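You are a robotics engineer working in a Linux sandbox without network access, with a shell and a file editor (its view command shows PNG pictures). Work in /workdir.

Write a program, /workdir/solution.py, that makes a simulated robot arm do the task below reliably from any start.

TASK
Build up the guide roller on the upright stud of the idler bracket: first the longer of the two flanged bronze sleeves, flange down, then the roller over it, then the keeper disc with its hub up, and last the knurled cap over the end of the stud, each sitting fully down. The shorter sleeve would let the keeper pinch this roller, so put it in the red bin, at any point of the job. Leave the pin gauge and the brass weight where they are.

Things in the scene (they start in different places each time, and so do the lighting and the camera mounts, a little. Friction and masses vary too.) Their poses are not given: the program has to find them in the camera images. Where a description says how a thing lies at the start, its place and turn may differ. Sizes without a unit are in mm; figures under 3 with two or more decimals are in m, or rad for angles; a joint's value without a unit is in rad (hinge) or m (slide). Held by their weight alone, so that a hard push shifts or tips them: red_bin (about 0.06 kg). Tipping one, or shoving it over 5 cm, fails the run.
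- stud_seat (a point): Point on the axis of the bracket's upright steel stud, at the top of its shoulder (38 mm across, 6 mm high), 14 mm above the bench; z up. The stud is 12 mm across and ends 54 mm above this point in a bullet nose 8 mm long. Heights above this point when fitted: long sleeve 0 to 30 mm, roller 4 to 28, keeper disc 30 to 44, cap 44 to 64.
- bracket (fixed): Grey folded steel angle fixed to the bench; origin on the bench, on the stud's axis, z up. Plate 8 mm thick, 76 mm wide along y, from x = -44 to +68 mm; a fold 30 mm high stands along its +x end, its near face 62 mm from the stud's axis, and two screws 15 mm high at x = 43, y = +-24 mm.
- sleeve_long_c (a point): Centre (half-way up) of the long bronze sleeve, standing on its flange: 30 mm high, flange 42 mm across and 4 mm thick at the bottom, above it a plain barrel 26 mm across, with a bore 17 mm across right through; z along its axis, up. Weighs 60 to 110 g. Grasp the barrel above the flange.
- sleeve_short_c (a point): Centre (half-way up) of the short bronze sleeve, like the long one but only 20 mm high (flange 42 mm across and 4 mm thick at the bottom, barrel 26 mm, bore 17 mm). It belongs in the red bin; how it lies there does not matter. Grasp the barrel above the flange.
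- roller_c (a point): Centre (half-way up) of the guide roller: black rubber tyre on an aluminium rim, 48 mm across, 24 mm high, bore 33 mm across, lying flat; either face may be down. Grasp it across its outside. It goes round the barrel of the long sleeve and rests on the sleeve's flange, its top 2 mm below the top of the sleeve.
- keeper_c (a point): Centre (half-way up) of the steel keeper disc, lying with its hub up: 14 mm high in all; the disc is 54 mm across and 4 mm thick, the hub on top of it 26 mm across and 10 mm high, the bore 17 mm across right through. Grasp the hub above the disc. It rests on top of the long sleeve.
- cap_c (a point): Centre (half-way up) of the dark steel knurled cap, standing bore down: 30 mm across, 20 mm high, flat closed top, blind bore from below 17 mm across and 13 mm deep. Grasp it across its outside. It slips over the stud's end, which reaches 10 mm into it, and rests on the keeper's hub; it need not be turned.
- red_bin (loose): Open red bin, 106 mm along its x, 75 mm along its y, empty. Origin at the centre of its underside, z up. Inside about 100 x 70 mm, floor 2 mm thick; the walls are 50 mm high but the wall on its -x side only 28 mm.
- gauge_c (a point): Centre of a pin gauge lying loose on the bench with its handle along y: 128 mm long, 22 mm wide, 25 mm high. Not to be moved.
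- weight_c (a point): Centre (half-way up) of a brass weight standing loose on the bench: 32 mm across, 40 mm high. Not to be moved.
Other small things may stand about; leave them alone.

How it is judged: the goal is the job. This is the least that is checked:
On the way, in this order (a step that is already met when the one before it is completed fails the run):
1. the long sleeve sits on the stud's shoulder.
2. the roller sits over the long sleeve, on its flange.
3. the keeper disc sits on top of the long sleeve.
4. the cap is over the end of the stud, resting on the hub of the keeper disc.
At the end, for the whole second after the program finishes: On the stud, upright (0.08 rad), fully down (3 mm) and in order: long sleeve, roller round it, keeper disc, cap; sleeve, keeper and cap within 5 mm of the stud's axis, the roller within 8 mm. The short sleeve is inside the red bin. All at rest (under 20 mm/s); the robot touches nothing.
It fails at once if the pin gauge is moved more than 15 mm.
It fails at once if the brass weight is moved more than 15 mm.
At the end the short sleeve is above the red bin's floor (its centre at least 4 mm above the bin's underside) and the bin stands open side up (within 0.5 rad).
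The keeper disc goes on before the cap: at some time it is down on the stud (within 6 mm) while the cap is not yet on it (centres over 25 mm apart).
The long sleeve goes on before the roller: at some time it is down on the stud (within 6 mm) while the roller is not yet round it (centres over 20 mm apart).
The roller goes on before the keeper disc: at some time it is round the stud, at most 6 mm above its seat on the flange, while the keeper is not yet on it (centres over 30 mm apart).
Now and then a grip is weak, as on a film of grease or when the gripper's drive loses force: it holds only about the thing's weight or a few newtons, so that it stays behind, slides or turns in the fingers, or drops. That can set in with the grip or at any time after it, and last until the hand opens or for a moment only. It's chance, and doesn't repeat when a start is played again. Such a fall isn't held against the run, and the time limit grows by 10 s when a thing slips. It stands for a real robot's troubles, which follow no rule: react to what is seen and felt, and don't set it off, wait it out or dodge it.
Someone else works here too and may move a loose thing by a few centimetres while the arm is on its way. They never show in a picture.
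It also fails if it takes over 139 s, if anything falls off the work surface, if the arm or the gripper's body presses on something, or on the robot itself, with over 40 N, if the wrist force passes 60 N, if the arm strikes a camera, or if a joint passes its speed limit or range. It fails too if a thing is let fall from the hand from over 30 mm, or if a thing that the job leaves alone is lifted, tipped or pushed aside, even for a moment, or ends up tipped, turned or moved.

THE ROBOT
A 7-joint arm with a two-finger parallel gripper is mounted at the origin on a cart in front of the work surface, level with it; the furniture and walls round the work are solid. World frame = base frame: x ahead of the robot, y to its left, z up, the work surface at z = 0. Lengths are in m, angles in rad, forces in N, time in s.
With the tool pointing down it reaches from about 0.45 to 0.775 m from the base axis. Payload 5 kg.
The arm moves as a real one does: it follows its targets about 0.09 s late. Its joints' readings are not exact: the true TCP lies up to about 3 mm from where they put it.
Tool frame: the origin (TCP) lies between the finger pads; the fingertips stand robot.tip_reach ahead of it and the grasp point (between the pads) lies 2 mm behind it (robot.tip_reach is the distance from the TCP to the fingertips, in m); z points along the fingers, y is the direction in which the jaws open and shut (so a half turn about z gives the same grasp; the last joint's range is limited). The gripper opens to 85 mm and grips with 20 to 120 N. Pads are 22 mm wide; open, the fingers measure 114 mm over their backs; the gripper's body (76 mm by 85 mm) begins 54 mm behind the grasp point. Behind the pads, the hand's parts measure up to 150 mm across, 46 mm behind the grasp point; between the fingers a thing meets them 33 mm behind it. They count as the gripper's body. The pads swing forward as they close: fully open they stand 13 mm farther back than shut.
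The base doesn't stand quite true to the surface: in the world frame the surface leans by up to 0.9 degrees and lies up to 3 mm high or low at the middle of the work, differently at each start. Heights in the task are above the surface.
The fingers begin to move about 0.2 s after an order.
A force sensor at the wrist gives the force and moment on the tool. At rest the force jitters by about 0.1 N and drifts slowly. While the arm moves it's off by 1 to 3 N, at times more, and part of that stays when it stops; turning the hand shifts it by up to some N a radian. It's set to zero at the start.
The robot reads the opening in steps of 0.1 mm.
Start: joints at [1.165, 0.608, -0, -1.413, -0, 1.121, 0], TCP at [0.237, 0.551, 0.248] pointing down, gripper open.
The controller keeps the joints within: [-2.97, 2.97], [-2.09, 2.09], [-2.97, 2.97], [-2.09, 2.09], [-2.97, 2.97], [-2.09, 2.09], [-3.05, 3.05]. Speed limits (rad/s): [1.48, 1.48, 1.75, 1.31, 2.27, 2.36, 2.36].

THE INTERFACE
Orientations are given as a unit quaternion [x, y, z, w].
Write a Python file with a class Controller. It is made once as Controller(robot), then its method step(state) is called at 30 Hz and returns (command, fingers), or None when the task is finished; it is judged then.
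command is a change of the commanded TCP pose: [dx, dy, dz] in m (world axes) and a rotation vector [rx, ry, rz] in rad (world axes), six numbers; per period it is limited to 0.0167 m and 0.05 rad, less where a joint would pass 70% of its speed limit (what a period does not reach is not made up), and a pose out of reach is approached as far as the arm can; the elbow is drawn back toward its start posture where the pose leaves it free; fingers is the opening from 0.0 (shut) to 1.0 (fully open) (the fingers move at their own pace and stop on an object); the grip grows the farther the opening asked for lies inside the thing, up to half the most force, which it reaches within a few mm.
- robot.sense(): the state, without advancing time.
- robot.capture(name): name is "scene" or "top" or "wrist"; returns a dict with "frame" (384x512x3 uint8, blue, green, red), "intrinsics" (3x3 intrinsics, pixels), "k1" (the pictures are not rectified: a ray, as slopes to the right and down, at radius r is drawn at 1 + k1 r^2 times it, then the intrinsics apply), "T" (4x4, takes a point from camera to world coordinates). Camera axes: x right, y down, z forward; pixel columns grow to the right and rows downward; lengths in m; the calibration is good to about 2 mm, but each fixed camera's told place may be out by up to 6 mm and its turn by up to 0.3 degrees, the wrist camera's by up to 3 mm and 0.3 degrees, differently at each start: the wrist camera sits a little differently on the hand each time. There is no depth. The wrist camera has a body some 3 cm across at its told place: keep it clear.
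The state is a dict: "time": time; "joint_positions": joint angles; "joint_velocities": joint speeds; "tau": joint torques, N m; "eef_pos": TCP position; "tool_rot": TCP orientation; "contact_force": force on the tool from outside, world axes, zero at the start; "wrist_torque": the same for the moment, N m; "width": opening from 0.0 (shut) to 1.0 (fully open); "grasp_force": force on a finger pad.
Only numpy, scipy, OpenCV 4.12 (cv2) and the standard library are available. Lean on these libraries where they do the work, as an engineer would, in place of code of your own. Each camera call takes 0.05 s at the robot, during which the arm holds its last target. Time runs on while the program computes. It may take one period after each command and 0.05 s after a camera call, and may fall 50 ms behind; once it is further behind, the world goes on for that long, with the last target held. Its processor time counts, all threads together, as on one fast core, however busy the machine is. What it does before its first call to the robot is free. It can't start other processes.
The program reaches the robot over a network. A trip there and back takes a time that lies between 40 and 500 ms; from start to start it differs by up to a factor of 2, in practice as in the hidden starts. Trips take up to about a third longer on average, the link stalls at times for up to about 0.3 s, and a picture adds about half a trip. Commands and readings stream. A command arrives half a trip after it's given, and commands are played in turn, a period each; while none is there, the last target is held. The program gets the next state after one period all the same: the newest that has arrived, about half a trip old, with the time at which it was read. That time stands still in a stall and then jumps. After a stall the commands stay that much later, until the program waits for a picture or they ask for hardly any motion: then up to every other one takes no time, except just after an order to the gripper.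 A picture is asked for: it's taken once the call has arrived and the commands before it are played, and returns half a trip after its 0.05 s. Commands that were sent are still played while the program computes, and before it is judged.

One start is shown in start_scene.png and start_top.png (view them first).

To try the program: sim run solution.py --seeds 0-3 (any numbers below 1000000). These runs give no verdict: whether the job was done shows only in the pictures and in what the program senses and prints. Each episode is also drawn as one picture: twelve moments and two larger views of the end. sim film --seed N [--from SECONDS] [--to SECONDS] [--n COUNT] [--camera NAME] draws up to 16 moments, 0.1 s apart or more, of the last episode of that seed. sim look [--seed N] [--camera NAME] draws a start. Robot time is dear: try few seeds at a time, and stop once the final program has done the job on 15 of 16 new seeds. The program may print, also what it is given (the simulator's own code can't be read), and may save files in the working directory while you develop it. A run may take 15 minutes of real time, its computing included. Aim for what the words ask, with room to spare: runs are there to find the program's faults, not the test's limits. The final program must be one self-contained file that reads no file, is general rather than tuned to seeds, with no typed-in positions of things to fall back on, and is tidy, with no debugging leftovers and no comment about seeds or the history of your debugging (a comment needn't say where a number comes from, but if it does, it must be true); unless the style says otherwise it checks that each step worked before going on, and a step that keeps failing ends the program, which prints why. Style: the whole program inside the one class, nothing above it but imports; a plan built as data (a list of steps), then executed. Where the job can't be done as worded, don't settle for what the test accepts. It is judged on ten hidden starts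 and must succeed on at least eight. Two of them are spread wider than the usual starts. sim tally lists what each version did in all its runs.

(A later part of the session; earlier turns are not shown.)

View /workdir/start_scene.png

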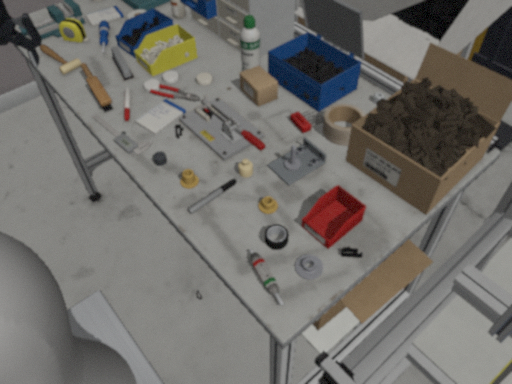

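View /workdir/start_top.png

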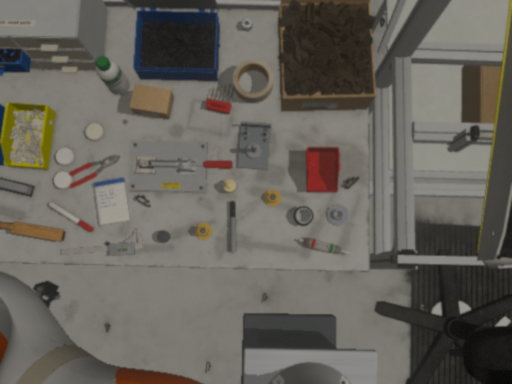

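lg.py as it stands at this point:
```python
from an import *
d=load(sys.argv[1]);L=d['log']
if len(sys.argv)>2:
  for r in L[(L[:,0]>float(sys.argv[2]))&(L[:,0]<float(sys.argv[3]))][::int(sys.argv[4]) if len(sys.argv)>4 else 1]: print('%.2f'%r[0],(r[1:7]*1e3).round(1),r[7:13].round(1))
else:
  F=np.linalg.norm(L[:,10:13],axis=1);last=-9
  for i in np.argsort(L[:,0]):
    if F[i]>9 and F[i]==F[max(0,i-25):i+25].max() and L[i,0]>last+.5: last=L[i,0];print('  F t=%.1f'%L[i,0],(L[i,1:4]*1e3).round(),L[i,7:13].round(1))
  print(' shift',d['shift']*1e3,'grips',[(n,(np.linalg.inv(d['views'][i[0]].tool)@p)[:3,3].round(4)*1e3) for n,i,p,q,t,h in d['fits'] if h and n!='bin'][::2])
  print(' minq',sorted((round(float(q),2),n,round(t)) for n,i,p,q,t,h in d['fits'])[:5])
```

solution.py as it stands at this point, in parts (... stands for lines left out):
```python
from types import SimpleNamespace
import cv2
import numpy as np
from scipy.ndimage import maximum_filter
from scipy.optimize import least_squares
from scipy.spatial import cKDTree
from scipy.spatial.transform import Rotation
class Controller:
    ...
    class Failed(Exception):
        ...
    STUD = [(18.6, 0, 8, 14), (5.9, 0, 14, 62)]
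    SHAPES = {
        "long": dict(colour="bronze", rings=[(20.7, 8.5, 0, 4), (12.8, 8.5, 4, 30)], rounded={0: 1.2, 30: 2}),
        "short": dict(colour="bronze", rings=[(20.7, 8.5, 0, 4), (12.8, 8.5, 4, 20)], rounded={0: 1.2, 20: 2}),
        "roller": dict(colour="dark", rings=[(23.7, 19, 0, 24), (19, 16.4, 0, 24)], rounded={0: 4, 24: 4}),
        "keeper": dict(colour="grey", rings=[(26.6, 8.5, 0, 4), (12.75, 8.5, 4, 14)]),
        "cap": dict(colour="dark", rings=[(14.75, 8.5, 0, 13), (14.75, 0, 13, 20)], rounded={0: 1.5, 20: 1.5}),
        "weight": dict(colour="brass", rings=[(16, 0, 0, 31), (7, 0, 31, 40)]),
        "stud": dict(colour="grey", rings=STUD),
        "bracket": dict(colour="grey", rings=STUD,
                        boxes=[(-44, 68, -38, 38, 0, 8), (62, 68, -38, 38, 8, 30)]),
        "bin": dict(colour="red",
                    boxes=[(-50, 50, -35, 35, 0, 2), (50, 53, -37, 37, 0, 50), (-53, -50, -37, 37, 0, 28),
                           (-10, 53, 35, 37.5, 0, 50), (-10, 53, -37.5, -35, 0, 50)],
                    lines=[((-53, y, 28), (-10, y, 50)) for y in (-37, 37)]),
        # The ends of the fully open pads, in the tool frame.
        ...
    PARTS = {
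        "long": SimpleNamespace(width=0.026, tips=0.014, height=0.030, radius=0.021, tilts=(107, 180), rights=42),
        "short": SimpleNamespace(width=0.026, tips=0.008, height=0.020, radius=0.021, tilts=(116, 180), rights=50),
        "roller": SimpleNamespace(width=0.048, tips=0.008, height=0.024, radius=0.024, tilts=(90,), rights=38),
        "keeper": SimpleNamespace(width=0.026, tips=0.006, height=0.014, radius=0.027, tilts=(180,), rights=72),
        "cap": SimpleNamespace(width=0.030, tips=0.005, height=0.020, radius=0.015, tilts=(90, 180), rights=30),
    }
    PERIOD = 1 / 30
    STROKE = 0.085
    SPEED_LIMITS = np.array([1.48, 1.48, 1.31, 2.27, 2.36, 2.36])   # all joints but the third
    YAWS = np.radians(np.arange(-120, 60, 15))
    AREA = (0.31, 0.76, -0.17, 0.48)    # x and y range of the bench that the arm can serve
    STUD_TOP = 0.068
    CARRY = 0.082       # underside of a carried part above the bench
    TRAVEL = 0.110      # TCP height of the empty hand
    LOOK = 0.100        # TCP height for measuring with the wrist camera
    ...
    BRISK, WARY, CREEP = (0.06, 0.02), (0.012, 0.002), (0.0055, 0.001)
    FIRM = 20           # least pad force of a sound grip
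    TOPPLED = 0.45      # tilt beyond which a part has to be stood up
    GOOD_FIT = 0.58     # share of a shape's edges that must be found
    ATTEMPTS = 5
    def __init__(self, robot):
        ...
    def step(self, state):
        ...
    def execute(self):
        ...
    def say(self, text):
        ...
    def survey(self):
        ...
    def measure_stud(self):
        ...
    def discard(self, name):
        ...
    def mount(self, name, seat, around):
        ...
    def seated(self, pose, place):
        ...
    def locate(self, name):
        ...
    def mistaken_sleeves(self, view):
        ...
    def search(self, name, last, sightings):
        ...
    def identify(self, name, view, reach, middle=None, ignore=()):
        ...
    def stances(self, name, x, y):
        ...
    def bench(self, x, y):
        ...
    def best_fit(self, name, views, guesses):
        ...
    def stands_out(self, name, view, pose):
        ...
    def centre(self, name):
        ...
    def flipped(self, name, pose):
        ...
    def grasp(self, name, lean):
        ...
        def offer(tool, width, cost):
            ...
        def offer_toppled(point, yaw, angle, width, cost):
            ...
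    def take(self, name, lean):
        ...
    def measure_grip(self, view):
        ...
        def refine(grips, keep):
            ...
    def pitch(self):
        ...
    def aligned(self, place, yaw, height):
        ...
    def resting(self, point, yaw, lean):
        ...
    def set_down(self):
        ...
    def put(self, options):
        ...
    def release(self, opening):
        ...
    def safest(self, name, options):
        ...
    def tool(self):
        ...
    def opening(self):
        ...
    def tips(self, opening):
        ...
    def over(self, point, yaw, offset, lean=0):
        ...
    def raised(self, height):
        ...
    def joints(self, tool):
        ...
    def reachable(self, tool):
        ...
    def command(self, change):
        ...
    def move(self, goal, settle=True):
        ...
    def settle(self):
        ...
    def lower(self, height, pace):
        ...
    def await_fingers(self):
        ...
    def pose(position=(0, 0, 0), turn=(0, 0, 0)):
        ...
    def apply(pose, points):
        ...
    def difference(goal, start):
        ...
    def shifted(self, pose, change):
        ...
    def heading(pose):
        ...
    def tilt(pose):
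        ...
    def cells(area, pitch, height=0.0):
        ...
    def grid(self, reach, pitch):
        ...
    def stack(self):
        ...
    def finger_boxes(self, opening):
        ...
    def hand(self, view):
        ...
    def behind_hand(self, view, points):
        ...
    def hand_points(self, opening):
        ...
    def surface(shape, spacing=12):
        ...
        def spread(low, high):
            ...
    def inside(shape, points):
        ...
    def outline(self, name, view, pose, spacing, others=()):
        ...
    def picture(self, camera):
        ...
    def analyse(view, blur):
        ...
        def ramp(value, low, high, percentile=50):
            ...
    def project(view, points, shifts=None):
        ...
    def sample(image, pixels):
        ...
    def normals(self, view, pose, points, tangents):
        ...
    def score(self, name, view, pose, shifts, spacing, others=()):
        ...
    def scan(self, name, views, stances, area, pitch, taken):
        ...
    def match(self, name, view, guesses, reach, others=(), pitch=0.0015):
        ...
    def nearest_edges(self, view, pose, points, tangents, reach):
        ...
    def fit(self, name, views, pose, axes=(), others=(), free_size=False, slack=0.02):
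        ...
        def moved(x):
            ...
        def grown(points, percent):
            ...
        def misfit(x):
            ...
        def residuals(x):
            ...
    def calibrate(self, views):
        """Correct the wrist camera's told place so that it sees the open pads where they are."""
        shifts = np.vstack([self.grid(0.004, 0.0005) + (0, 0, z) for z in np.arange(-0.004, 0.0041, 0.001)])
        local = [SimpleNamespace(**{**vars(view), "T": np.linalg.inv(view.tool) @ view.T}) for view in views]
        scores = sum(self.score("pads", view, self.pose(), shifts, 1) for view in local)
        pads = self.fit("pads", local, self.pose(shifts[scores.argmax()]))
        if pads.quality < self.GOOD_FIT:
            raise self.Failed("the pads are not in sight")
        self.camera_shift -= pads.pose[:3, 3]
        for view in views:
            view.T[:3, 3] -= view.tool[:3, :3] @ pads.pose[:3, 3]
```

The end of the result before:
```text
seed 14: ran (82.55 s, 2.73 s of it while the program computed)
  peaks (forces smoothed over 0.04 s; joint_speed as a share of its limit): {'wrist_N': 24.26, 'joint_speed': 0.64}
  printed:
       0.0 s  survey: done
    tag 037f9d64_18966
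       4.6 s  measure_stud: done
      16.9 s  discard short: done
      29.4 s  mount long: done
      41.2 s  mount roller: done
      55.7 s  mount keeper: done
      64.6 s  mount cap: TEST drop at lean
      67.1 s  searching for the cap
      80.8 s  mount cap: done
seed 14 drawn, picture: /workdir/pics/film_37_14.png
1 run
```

```bash
cd /workdir; cat > fliptail.py <<'E'

_Dev = Controller
class Controller(_Dev):
    TESTS = %s
    def __init__(s,r):
        super().__init__(r); s.plan=s.plan[:2]+[(s.test,dict(name=n,flips=f)) for n,f in s.TESTS]
    def test(s,name,flips):
        L=55 if name=='keeper' else 40
        while flips:
            flips.pop()
            yield from s.locate(name); s.say('TEST topple from %%.0f'%%np.degrees(s.tilt(s.poses[name])))
            s.poses[name]=s.flipped(name,s.poses[name])
            yield from s.take(name,L); yield from s.set_down()
        if name=='short':
            yield from s.discard(name); return
        for _ in range(4):
            yield from s.locate(name); s.say('tilt %%.0f'%%np.degrees(s.tilt(s.poses[name])))
            if s.tilt(s.poses[name])<.1: return
            yield from s.take(name,L); yield from s.set_down()
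E
mkf(){ (cat solution.py devtail.py; sed "s/= %s/= $1/; s/%%/%/g" fliptail.py) > devf.py; }
mkf "[('short',[1]),('cap',[1,1]),('keeper',[1])]"; sim run devf.py --seeds 16
```

```text
seed 16: ran (95.26 s, 4.39 s of it while the program computed)
  peaks (forces smoothed over 0.04 s; joint_speed as a share of its limit): {'wrist_N': 12.83, 'joint_speed': 0.66}; upsets: ['sleeve_long was moved 20 mm at 2.7 s']
  printed:
       0.0 s  survey: done
    tag 036432f8_19176
       4.3 s  measure_stud: done
       7.5 s  TEST topple from 0
      12.1 s  test short: no firm grip
      26.7 s  test short: done
      29.2 s  TEST topple from 0
      41.7 s  TEST topple from 88
      57.6 s  tilt 179
      70.0 s  tilt 86
      82.6 s  tilt 0
      82.6 s  test cap: done
      84.9 s  TEST topple from 0
      90.4 s  test keeper: no firm grip
      93.6 s  tilt 0
      93.6 s  test keeper: done
seed 16 drawn, picture: /workdir/pics/film_38_16.png
1 run
```

```bash
cd /workdir; python3 - <<'E'
s=open('solution.py').read()
def rep(a,b,n=1):
    global s
    assert s.count(a)==n,(s.count(a),a); s=s.replace(a,b)
rep('''        if pads.quality < self.GOOD_FIT:
            raise self.Failed("the pads are not in sight")
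''','''        if pads.quality < 0.4:
            self.say("the pads are hard to see: the wrist camera's told place is used as it is")
            return
''')
open('solution.py','w').write(s)
E
cat > studtail.py <<'E'

_Dev = Controller
class Controller(_Dev):
    """opens the fingers briefly when the part's underside passes a height near the stud"""
    DROPS = %s
    def step(s, st):
        r=super().step(st)
        if r is not None and s.held and s.held.name in s.DROPS:
            z,dist,n=s.DROPS[s.held.name]; p=(s.target@s.held.grip)[:3,3]-s.poses['stud'][:3,3]
            if np.hypot(*p[:2])<dist and p[2]<z: del s.DROPS[s.held.name]; s.n=n; s.say('TEST open')
        if r is not None and getattr(s,'n',0): s.n-=1; return r[0], r[1]+.2
        return r
E
mks(){ (cat solution.py devtail.py; sed "s/= %s/= $1/" studtail.py) > devs.py; }
mks "dict(long=(.1,.002,3),roller=(.1,.002,3),keeper=(.1,.002,3),cap=(.1,.002,3))"; sim run devs.py --seeds 17
mks "dict(long=(.04,.002,1),roller=(.1,.02,3),keeper=(.06,.002,1),cap=(.1,.03,3))"; sim run devs.py --seeds 18
```

```text
seed 17: ran (68.44 s, 6.16 s of it while the program computed)
  peaks (forces smoothed over 0.04 s; joint_speed as a share of its limit): {'wrist_N': 24.22, 'joint_speed': 0.56}
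  printed:
       0.0 s  survey: done
    tag 02fc2f42_19611
       4.4 s  measure_stud: done
       9.2 s  discard short: it slipped from the fingers
      23.5 s  discard short: done
      29.6 s  TEST open
      30.8 s  mount long: it slipped from the fingers
      34.2 s  mount long: done
      41.4 s  TEST open
      42.3 s  mount roller: it slipped from the fingers
      45.9 s  mount roller: done
      53.6 s  TEST open
      54.4 s  mount keeper: it slipped from the fingers
      56.4 s  mount keeper: done
      64.1 s  TEST open
      64.6 s  mount cap: it slipped from the fingers
      66.8 s  mount cap: done
seed 17 drawn, picture: /workdir/pics/film_39_17.png
1 run
seed 18: ran (64.11 s, 4.24 s of it while the program computed)
  peaks (forces smoothed over 0.04 s; joint_speed as a share of its limit): {'wrist_N': 30.98, 'joint_speed': 0.56}; upsets: ['sleeve_long was moved 35 mm at 1.8 s']
  printed:
       0.0 s  survey: done
    tag 032e34f5_19775
       4.6 s  measure_stud: done
      16.7 s  discard short: done
      25.8 s  TEST open
      29.4 s  mount long: done
      35.9 s  TEST open
      36.8 s  mount roller: it slipped from the fingers
      41.4 s  mount roller: done
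      51.3 s  TEST open
      54.1 s  mount keeper: done
      59.5 s  TEST open
      60.1 s  mount cap: it slipped from the fingers
      62.5 s  mount cap: done
seed 18 drawn, picture: /workdir/pics/film_40_18.png
1 run
```

```bash
cd /workdir; python3 lg.py 02fc2f42; python3 lg.py 032e34f5; python3 lg.py 032e34f5 25.8 28.5 4; python3 -c "
import cv2,numpy as np
cv2.imwrite('m.png',np.vstack([cv2.imread('pics/'+f)[675:] for f in('film_39_17.png','film_40_18.png')]))"; sed -n 95,330p solution.py
```

View /workdir/m.png

```text
  F t=8.6 [453. 336.  31.] [23.3 14.  45.6 -0.8 -2.  12.2]
  F t=13.1 [453. 336.  31.] [22.8 14.  58.3 -0.2 -1.6 10.7]
  F t=27.4 [558.  -1.  33.] [23.5 14.  58.2 -1.9 -0.9 11.6]
  F t=38.9 [500.  56.  25.] [45.9 36.  57.1 -3.7 -1.  27.8]
  F t=51.0 [421.  67.  25.] [22.4 14.  57.8 -3.1 -1.6 22.2]
  F t=61.2 [369. 354.  27.] [27.6 18.  58.  -1.8 -2.4 16.3]
 shift [-1.9287 -0.5826  0.8161] grips [('short', array([-0.3, -0.2, 25. ])), ('short', array([-1.2, -0.2, 30.7])), ('short', array([-1.2, -0.2, 30.7])), ('long', array([-0.4, -0.1, 30.9])), ('long', array([ 3. ,  2.7, 32.2])), ('long', array([19.7,  0.9, 31.4])), ('roller', array([-0.5, -0.1, 23.7])), ('roller', array([ 3.8, -3.8, 28.2])), ('roller', array([ 7.1, -3.4, 35.6])), ('keeper', array([-0.5, -0.2, 23.7])), ('keeper', array([-0.6, -0.1, 26.9])), ('keeper', array([-0.6, -0.1, 26.8])), ('cap', array([-0.1, -0.1, 22.3])), ('cap', array([ 0., -0., 28.])), ('cap', array([-0.4, -2.7, 15.8]))]
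 minq [(0.0, 'cap', 66), (0.0, 'cap', 66), (0.0, 'cap', 66), (0.0, 'cap', 66), (0.0, 'cap', 67)]
  F t=8.5 [462. 302.  29.] [23.7 14.  39.5 -1.7 -2.  15.7]
  F t=20.8 [426. 350.  35.] [23.6 14.  58.2 -0.9 -2.2 12.7]
  F t=27.7 [621.  75.  53.] [23.3 14.  60.7 -2.9 -1.  19.3]
  F t=33.6 [423. 101.  26.] [45.7 36.  56.  -4.8 -2.1 34.3]
  F t=46.3 [448. -12.  25.] [22.7 14.  54.8 -3.2  0.4 22. ]
  F t=57.7 [505.  34.  25.] [27.4 18.  55.8 -2.2 -1.1 16.3]
 shift [ 1.5123 -1.4329  0.9232] grips [('short', array([-0.3, -0.2, 24.6])), ('short', array([-0.3, -0.2, 24.6])), ('long', array([-0.4, -0.3, 30.8])), ('long', array([-0.4, -0.3, 30.8])), ('long', array([-0.1, -0.4, 32.1])), ('long', array([-0.1, -0.4, 32.1])), ('roller', array([-0.6, -0.1, 23.8])), ('roller', array([-4. ,  0.7, 21.4])), ('roller', array([10.6, -1.8, 18.3])), ('keeper', array([ 0.1, -0.2, 22.8])), ('keeper', array([-0.1, -0.1, 23.2])), ('cap', array([-0.4, -0.1, 22.4]))]
 minq [(0.0, 'cap', 61), (0.0, 'cap', 62), (0.0, 'cap', 62), (0.0, 'cap', 62), (0.0, 'cap', 62)]
25.82 [620.4  75.4  83.5 620.4  75.4  72.8] [23.5 14.  58.8  1.3 -0.6 -0.1]
25.95 [620.4  75.4  75.5 620.4  75.4  64.8] [23.5 14.  58.8  1.8 -0.4 -1. ]
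26.08 [620.4  75.4  67.4 620.4  75.4  58.8] [27.1 14.   0.   0.5 -0.3 -0.2]
26.22 [620.3  75.4  59.9 620.4  75.4  58.8] [23.3 14.  58.8  1.1  0.  -1.7]
26.35 [620.4  75.4  58.7 620.4  75.4  58. ] [23.3 14.  58.8  1.2 -0.4 -0.4]
26.48 [620.4  75.4  58.3 620.4  75.4  57.3] [23.3 14.  58.8  1.2 -0.3 -0.7]
26.62 [620.4  75.4  57.5 620.4  75.4  56.6] [23.3 14.  58.8  0.7 -0.6 -0.7]
26.75 [620.4  75.4  56.8 620.4  75.4  55.8] [23.3 14.  58.8  0.8 -0.5 -0.3]
26.88 [620.4  75.4  56.1 620.4  75.4  55.1] [23.3 14.  58.8  1.1 -0.2 -0.6]
27.02 [620.4  75.4  55.3 620.4  75.4  54.8] [23.3 14.  58.8  1.  -0.2 -0.3]
27.15 [620.4  75.4  54.8 620.4  75.4  54. ] [23.3 14.  58.8  1.  -0.3 -0.7]
27.29 [620.4  75.4  54.2 620.4  75.4  53.3] [23.3 14.  58.8  1.  -0.4 -0.6]
27.42 [620.4  75.4  53.5 620.4  75.4  52.6] [23.3 14.  58.8  1.1 -0.2 -0.7]
27.55 [620.4  75.4  52.8 620.4  75.4  51.8] [23.3 14.  58.8  1.5 -0.5 -0.5]
27.68 [620.6  75.4  52.5 620.4  75.4  53.2] [23.3 14.  60.7 -2.9 -1.  19.3]
28.00 [620.4  75.4  53.1 620.4  75.4  53.2] [23.3 42.  58.8  1.2 -0.4 -0.6]
28.12 [620.4  75.4  53.1 620.4  75.4  53.2] [23.3 42.  58.8  1.2 -0.5 -0.4]
28.27 [620.4  75.4  53.2 620.4  75.4  53.2] [34.1 42.   0.   1.4 -0.6  0.2]
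28.40 [620.4  75.4  53.2 620.4  75.4  53.2] [42.  42.   0.   1.2 -0.5 -0. ]

    def step(self, state):
        self.state = state
        if self.target is None:
            self.target = self.tool()
        command = next(self.script, None)
        return None if command is None else (command, self.fingers)

    def execute(self):
        for action, arguments in self.plan:
            label = f"{action.__name__} {arguments.get('name', '')}".strip()
            for _ in range(self.ATTEMPTS):
                try:
                    yield from action(**arguments)
                    break
                except self.Failed as reason:
                    self.say(f"{label}: {reason}")
            else:
                self.say(f"stopping: {label} failed {self.ATTEMPTS} times")
                return
            self.say(f"{label}: done")

    def say(self, text):
        print(f"{self.state['time']:6.1f} s  {text}")

    # ---------------------------------------------------------------- steps

    def survey(self):
        """Find everything roughly in the two fixed cameras."""
        yield from self.command(np.zeros(6))
        views = [self.picture("top"), self.picture("scene")]
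        self.poses, circles = {}, []
        for name in ("bin", "bracket", "long", "short", "roller", "cap", "keeper"):
            if name in self.PARTS:
                found = self.scan(name, views, [self.pose()], self.AREA, 0.003, circles)
            else:
                turns = [self.pose(turn=(0, 0, a)) for a in np.arange(-0.75, 0.76, 0.15)]
                found = self.scan(name, views[:1], turns, self.AREA, 0.005, circles)
            if not found:
                raise self.Failed(f"cannot find the {name}")
            self.poses[name] = found[0]
            circles.append((*found[0][:2, 3], 0.025 if name in self.PARTS else 0.05))
        cells = self.cells(self.AREA, 0.004, 0.012)
        taken = self.sample(views[0].tensor, self.project(views[0], cells))[..., :2].sum(-1) > 0.06 ** 2
        for name, pose in self.poses.items():
            x, y, _ = np.moveaxis(self.apply(np.linalg.inv(pose), cells), -1, 0)
            if name in self.PARTS:
                taken &= np.hypot(x, y) > self.PARTS[name].radius + 0.01
            else:
                taken &= (x < -0.058) | (x > 0.074) | (np.abs(y) > 0.048)
        self.clutter = cells[taken][:, :2]
        for pose in self.scan("weight", views, [self.pose()], self.AREA, 0.003, circles):
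            self.poses["weight"] = pose

    def measure_stud(self):
        """Calibrate the wrist camera on the pads and triangulate the stud."""
        rough = self.poses["bracket"]
        yaw = self.heading(rough) - np.pi / 2
        views = []
        for offset in ((-0.03, 0.05, self.TRAVEL), (0, 0, self.TRAVEL)):
            yield from self.move(self.over(rough[:3, 3], yaw, offset))
            views.append(self.picture("wrist"))
        self.calibrate(views)
        guess = self.match("stud", views[0], [rough], 0.03)[0]
        stud = self.fit("stud", views, guess)
        if stud.quality < self.GOOD_FIT:
            raise self.Failed("the stud is not where the top camera saw it")
        error = stud.pose[:3, 3] - rough[:3, 3]
        self.clutter += error[:2]
        for pose in self.poses.values():
            pose[:3, 3] += error
        self.poses["stud"] = stud.pose

    def discard(self, name):
        """Put a part in the bin, with the jaws along the bin's length."""
        if not self.held:
            yield from self.locate(name)
            inner = self.apply(np.linalg.inv(self.poses["bin"]), self.centre(name))
            if (np.abs(inner) < (0.05, 0.035, 0.025)).all():
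                return
            yield from self.take(name, lean=0)
        box = self.poses["bin"]
        yield from self.move(self.over(box[:3, 3], self.heading(box) - np.pi / 2, (-0.03, 0, 0.17)))
        view = self.picture("wrist")
        self.measure_grip(view)
        hand = self.hand(view) + [(self.SHAPES[name], view.tool @ self.held.grip)]
        turns = [box @ self.pose(turn=(0, 0, a)) for a in np.arange(-0.3, 0.31, 0.1)]
        guess = self.match("bin", view, turns, 0.06, hand, 0.003)[0]
        seen = self.fit("bin", [view], guess, [(0, 0, 1)], hand, slack=0.001)
        if seen.quality < 0.3:
            raise self.Failed("the bin is not in sight")
        box = self.poses["bin"] = seen.pose
        yaw = self.heading(box) - np.pi / 2
        yield from self.put([SimpleNamespace(tool=self.resting(self.apply(box, shift + (0, 0, 0.008)), yaw, 0),
                                             opening=self.held.width + 0.008, cost=5 * np.linalg.norm(shift))
                             for shift in self.grid(0.005, 0.005)])
        yield from self.move(self.raised(0.13))
        view = self.picture("wrist")
        floor = self.apply(box, self.grid(0.033, 0.002) * (1.45, 1, 1) + (0, 0, 0.008))
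        if self.sample(view.colours["bronze"], self.project(view, floor)[None]).mean() < 0.08:
            raise self.Failed("it is not in the bin")

    def mount(self, name, seat, around):
        """Thread a part over the stud, set it on its seat and check that it sits there."""
        stud = self.poses["stud"]
        place = self.pose((*self.poses[around][:2, 3], stud[2, 3] + seat))
        yaw = self.heading(stud) - np.pi / 2
        for _ in range(self.ATTEMPTS):
            if self.held:
                break
            yield from self.locate(name)
            if self.seated(self.poses[name], place):
                self.fitted.append(name)
                return
            toppled = self.tilt(self.poses[name]) > self.TOPPLED
            yield from self.take(name, lean=55 if name == "keeper" else 40)
            if toppled:
                self.say(f"standing the {name} up")
                yield from self.set_down()
        if not self.held:
            raise self.Failed("it will not stand up")
        yield from self.move(self.aligned(place, yaw, self.CARRY - seat))
        if not self.measure_grip(self.picture("wrist")) or abs(self.pitch()) > self.TOPPLED:
            yield from self.set_down()
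            raise self.Failed("it has turned in the fingers")
        yield from self.move(self.aligned(place, yaw, self.STUD_TOP + 0.007 - seat), settle=False)
        # Slow down where a misplaced bore would first touch, and onto the seat.
        entry = self.STUD_TOP - 0.004 - seat if around == "stud" else 0.026
        down = self.aligned(place, yaw, 0)[2, 3]
        for height, pace in ((entry + 0.003, self.BRISK), (entry - 0.004, self.WARY),
                             (0.004, self.BRISK), (0.001, self.CREEP)):
            if not (yield from self.lower(down + height, pace)):
                self.measure_grip(self.picture("wrist"))
                if (self.tool() @ self.held.grip)[2, 3] < place[2, 3] + 0.005:
                    break
                yield from self.move(self.raised(down + self.CARRY - seat))
                raise self.Failed("it caught on the way down")
        yield from self.release(self.held.width + 0.016)
        yield from self.move(self.over(place[:3, 3], yaw, (0, 0, self.TRAVEL + seat / 3)))
        view = self.picture("wrist")
        others = self.hand(view) + self.stack()
        seen = self.fit(name, [view], self.match(name, view, [place], 0.006, others, 0.001)[0], others=others)
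        if seen.quality < self.GOOD_FIT or not self.seated(seen.pose, place):
            raise self.Failed("it is not on its seat")
        seen.pose[2, 3] = place[2, 3]
        self.poses[name] = self.fit(name, [view], seen.pose, others=others, slack=0.0001).pose
        self.fitted.append(name)

    def seated(self, pose, place):
        off = pose[:3, 3] - place[:3, 3]
        return np.hypot(*off[:2]) < 0.006 and abs(off[2]) < 0.004 and self.tilt(pose) < 0.12

    # ---------------------------------------------------------------- finding a part

    def locate(self, name):
        """Triangulate a part from two wrist views, looking farther afield if it is not there."""
        last, sightings = self.centre(name), []
        self.fingers = (self.PARTS[name].width + 0.018) / self.STROKE
        yield from self.move(self.raised(self.TRAVEL), settle=False)
        for _ in range(self.ATTEMPTS):
            expected = self.centre(name)
            yaw = self.heading(self.grasp(name, 0).tool)
            height = self.LOOK + max(0, expected[2] - 0.03)
            sides = [self.over(expected, yaw, (-0.03, y, height)) for y in (0.05, -0.045)]
            yield from self.move(min(sides, key=lambda tool: abs(np.hypot(*tool[:2, 3]) - 0.58)))
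            first = self.picture("wrist")
            if not self.identify(name, first, 0.07):
                yield from self.search(name, last, sightings)
                continue
            if name == "short" and self.mistaken_sleeves(first):
                continue
            for other in self.PARTS.keys() - self.upset - {name}:
                if np.linalg.norm(self.centre(other) - expected) < 0.11:
                    self.identify(other, first, 0.04)
            seen, glimpse = self.centre(name), self.poses[name]
            if np.linalg.norm(seen - expected) > 0.04:
                continue
            yield from self.move(self.over(seen, yaw, (0, 0, height)))
            second = self.picture("wrist")
            if not self.identify(name, second, 0.012) or np.linalg.norm((self.centre(name) - seen)[:2]) > 0.005:
                continue
            guesses = [self.poses[name]]
            if name in self.upset:
                guesses += [glimpse, self.flipped(name, self.poses[name])]
            both = self.best_fit(name, [first, second], guesses)
            if both is None:
                continue
            x, y, z = both.pose[:3, 3]
            if name not in self.upset:
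                self.spots[name] = np.array([x, y, z])
            flat = self.tilt(both.pose) < 0.06 and abs(z - self.bench(x, y)) < 0.003
            self.poses[name] = self.pose((x, y, self.bench(x, y))) if flat else both.pose
            return
        raise self.Failed("cannot get a steady look at it")

    def mistaken_sleeves(self, view):
        """Swap the two sleeves' places if the one in view is really the long one."""
        if "short" in self.upset:
            return False
        fits = [self.fit(name, [view], self.match(name, view, [self.poses["short"]], 0.006)[0],
                         slack=0.002) for name in ("short", "long")]
        if fits[1].quality <= fits[0].quality:
            return False
        self.poses["short"], self.poses["long"] = self.poses["long"], fits[1].pose
        return True

    def search(self, name, last, sightings):
        """Look for a lost part from higher up, nearest first, passing over earlier false sightings."""
        self.say(f"searching for the {name}")
        x0, x1, y0, y1 = self.AREA
        stations = [np.array([x, y, 0]) for x in (x0 + 0.17, x1 - 0.17) for y in np.linspace(y0 + 0.12, y1 - 0.12, 3)]
        stations.sort(key=lambda station: np.linalg.norm(station - last))
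        for station in [last] + stations:
            yield from self.move(self.over(station, -np.pi / 2, (0.01, 0.02, 0.25)))
            if self.identify(name, self.picture("wrist"), 0.17, station, sightings):
                sightings.append((*self.centre(name)[:2], 0.015))
                return
        raise self.Failed("it is nowhere on the bench")

    def identify(self, name, view, reach, middle=None, ignore=()):
        """Find a part in a wrist view, within a reach of where it is expected."""
        x, y, _ = self.centre(name) if middle is None else middle
        x0, x1, y0, y1 = self.AREA
        x, y = np.clip((x, y), (x0, y0), (x1, y1))
        area = (max(x - reach, x0), min(x + reach, x1), max(y - reach, y0), min(y + reach, y1))
        twin = {"long": "short", "short": "long"}.get(name)
        taken = [*ignore, *([(*self.centre(twin)[:2], 0.025)] if twin else [])]
        pitch = 0.0015 if reach < 0.1 and name not in self.upset else 0.002
        guesses = self.scan(name, [view], self.stances(name, x, y), area, pitch, taken)[:5]
        stud = self.poses["stud"]
        if name in self.upset and np.hypot(x - stud[0, 3], y - stud[1, 3]) < reach + 0.01:
            perches = [stud @ self.pose((0, 0, z)) for z in np.arange(0.014, self.STUD_TOP, 0.004)]
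            guesses += self.match(name, view, perches, 0.008, self.stack())[:2]
        seen = self.best_fit(name, [view], guesses)
        if seen is not None:
            self.poses[name] = seen.pose
```

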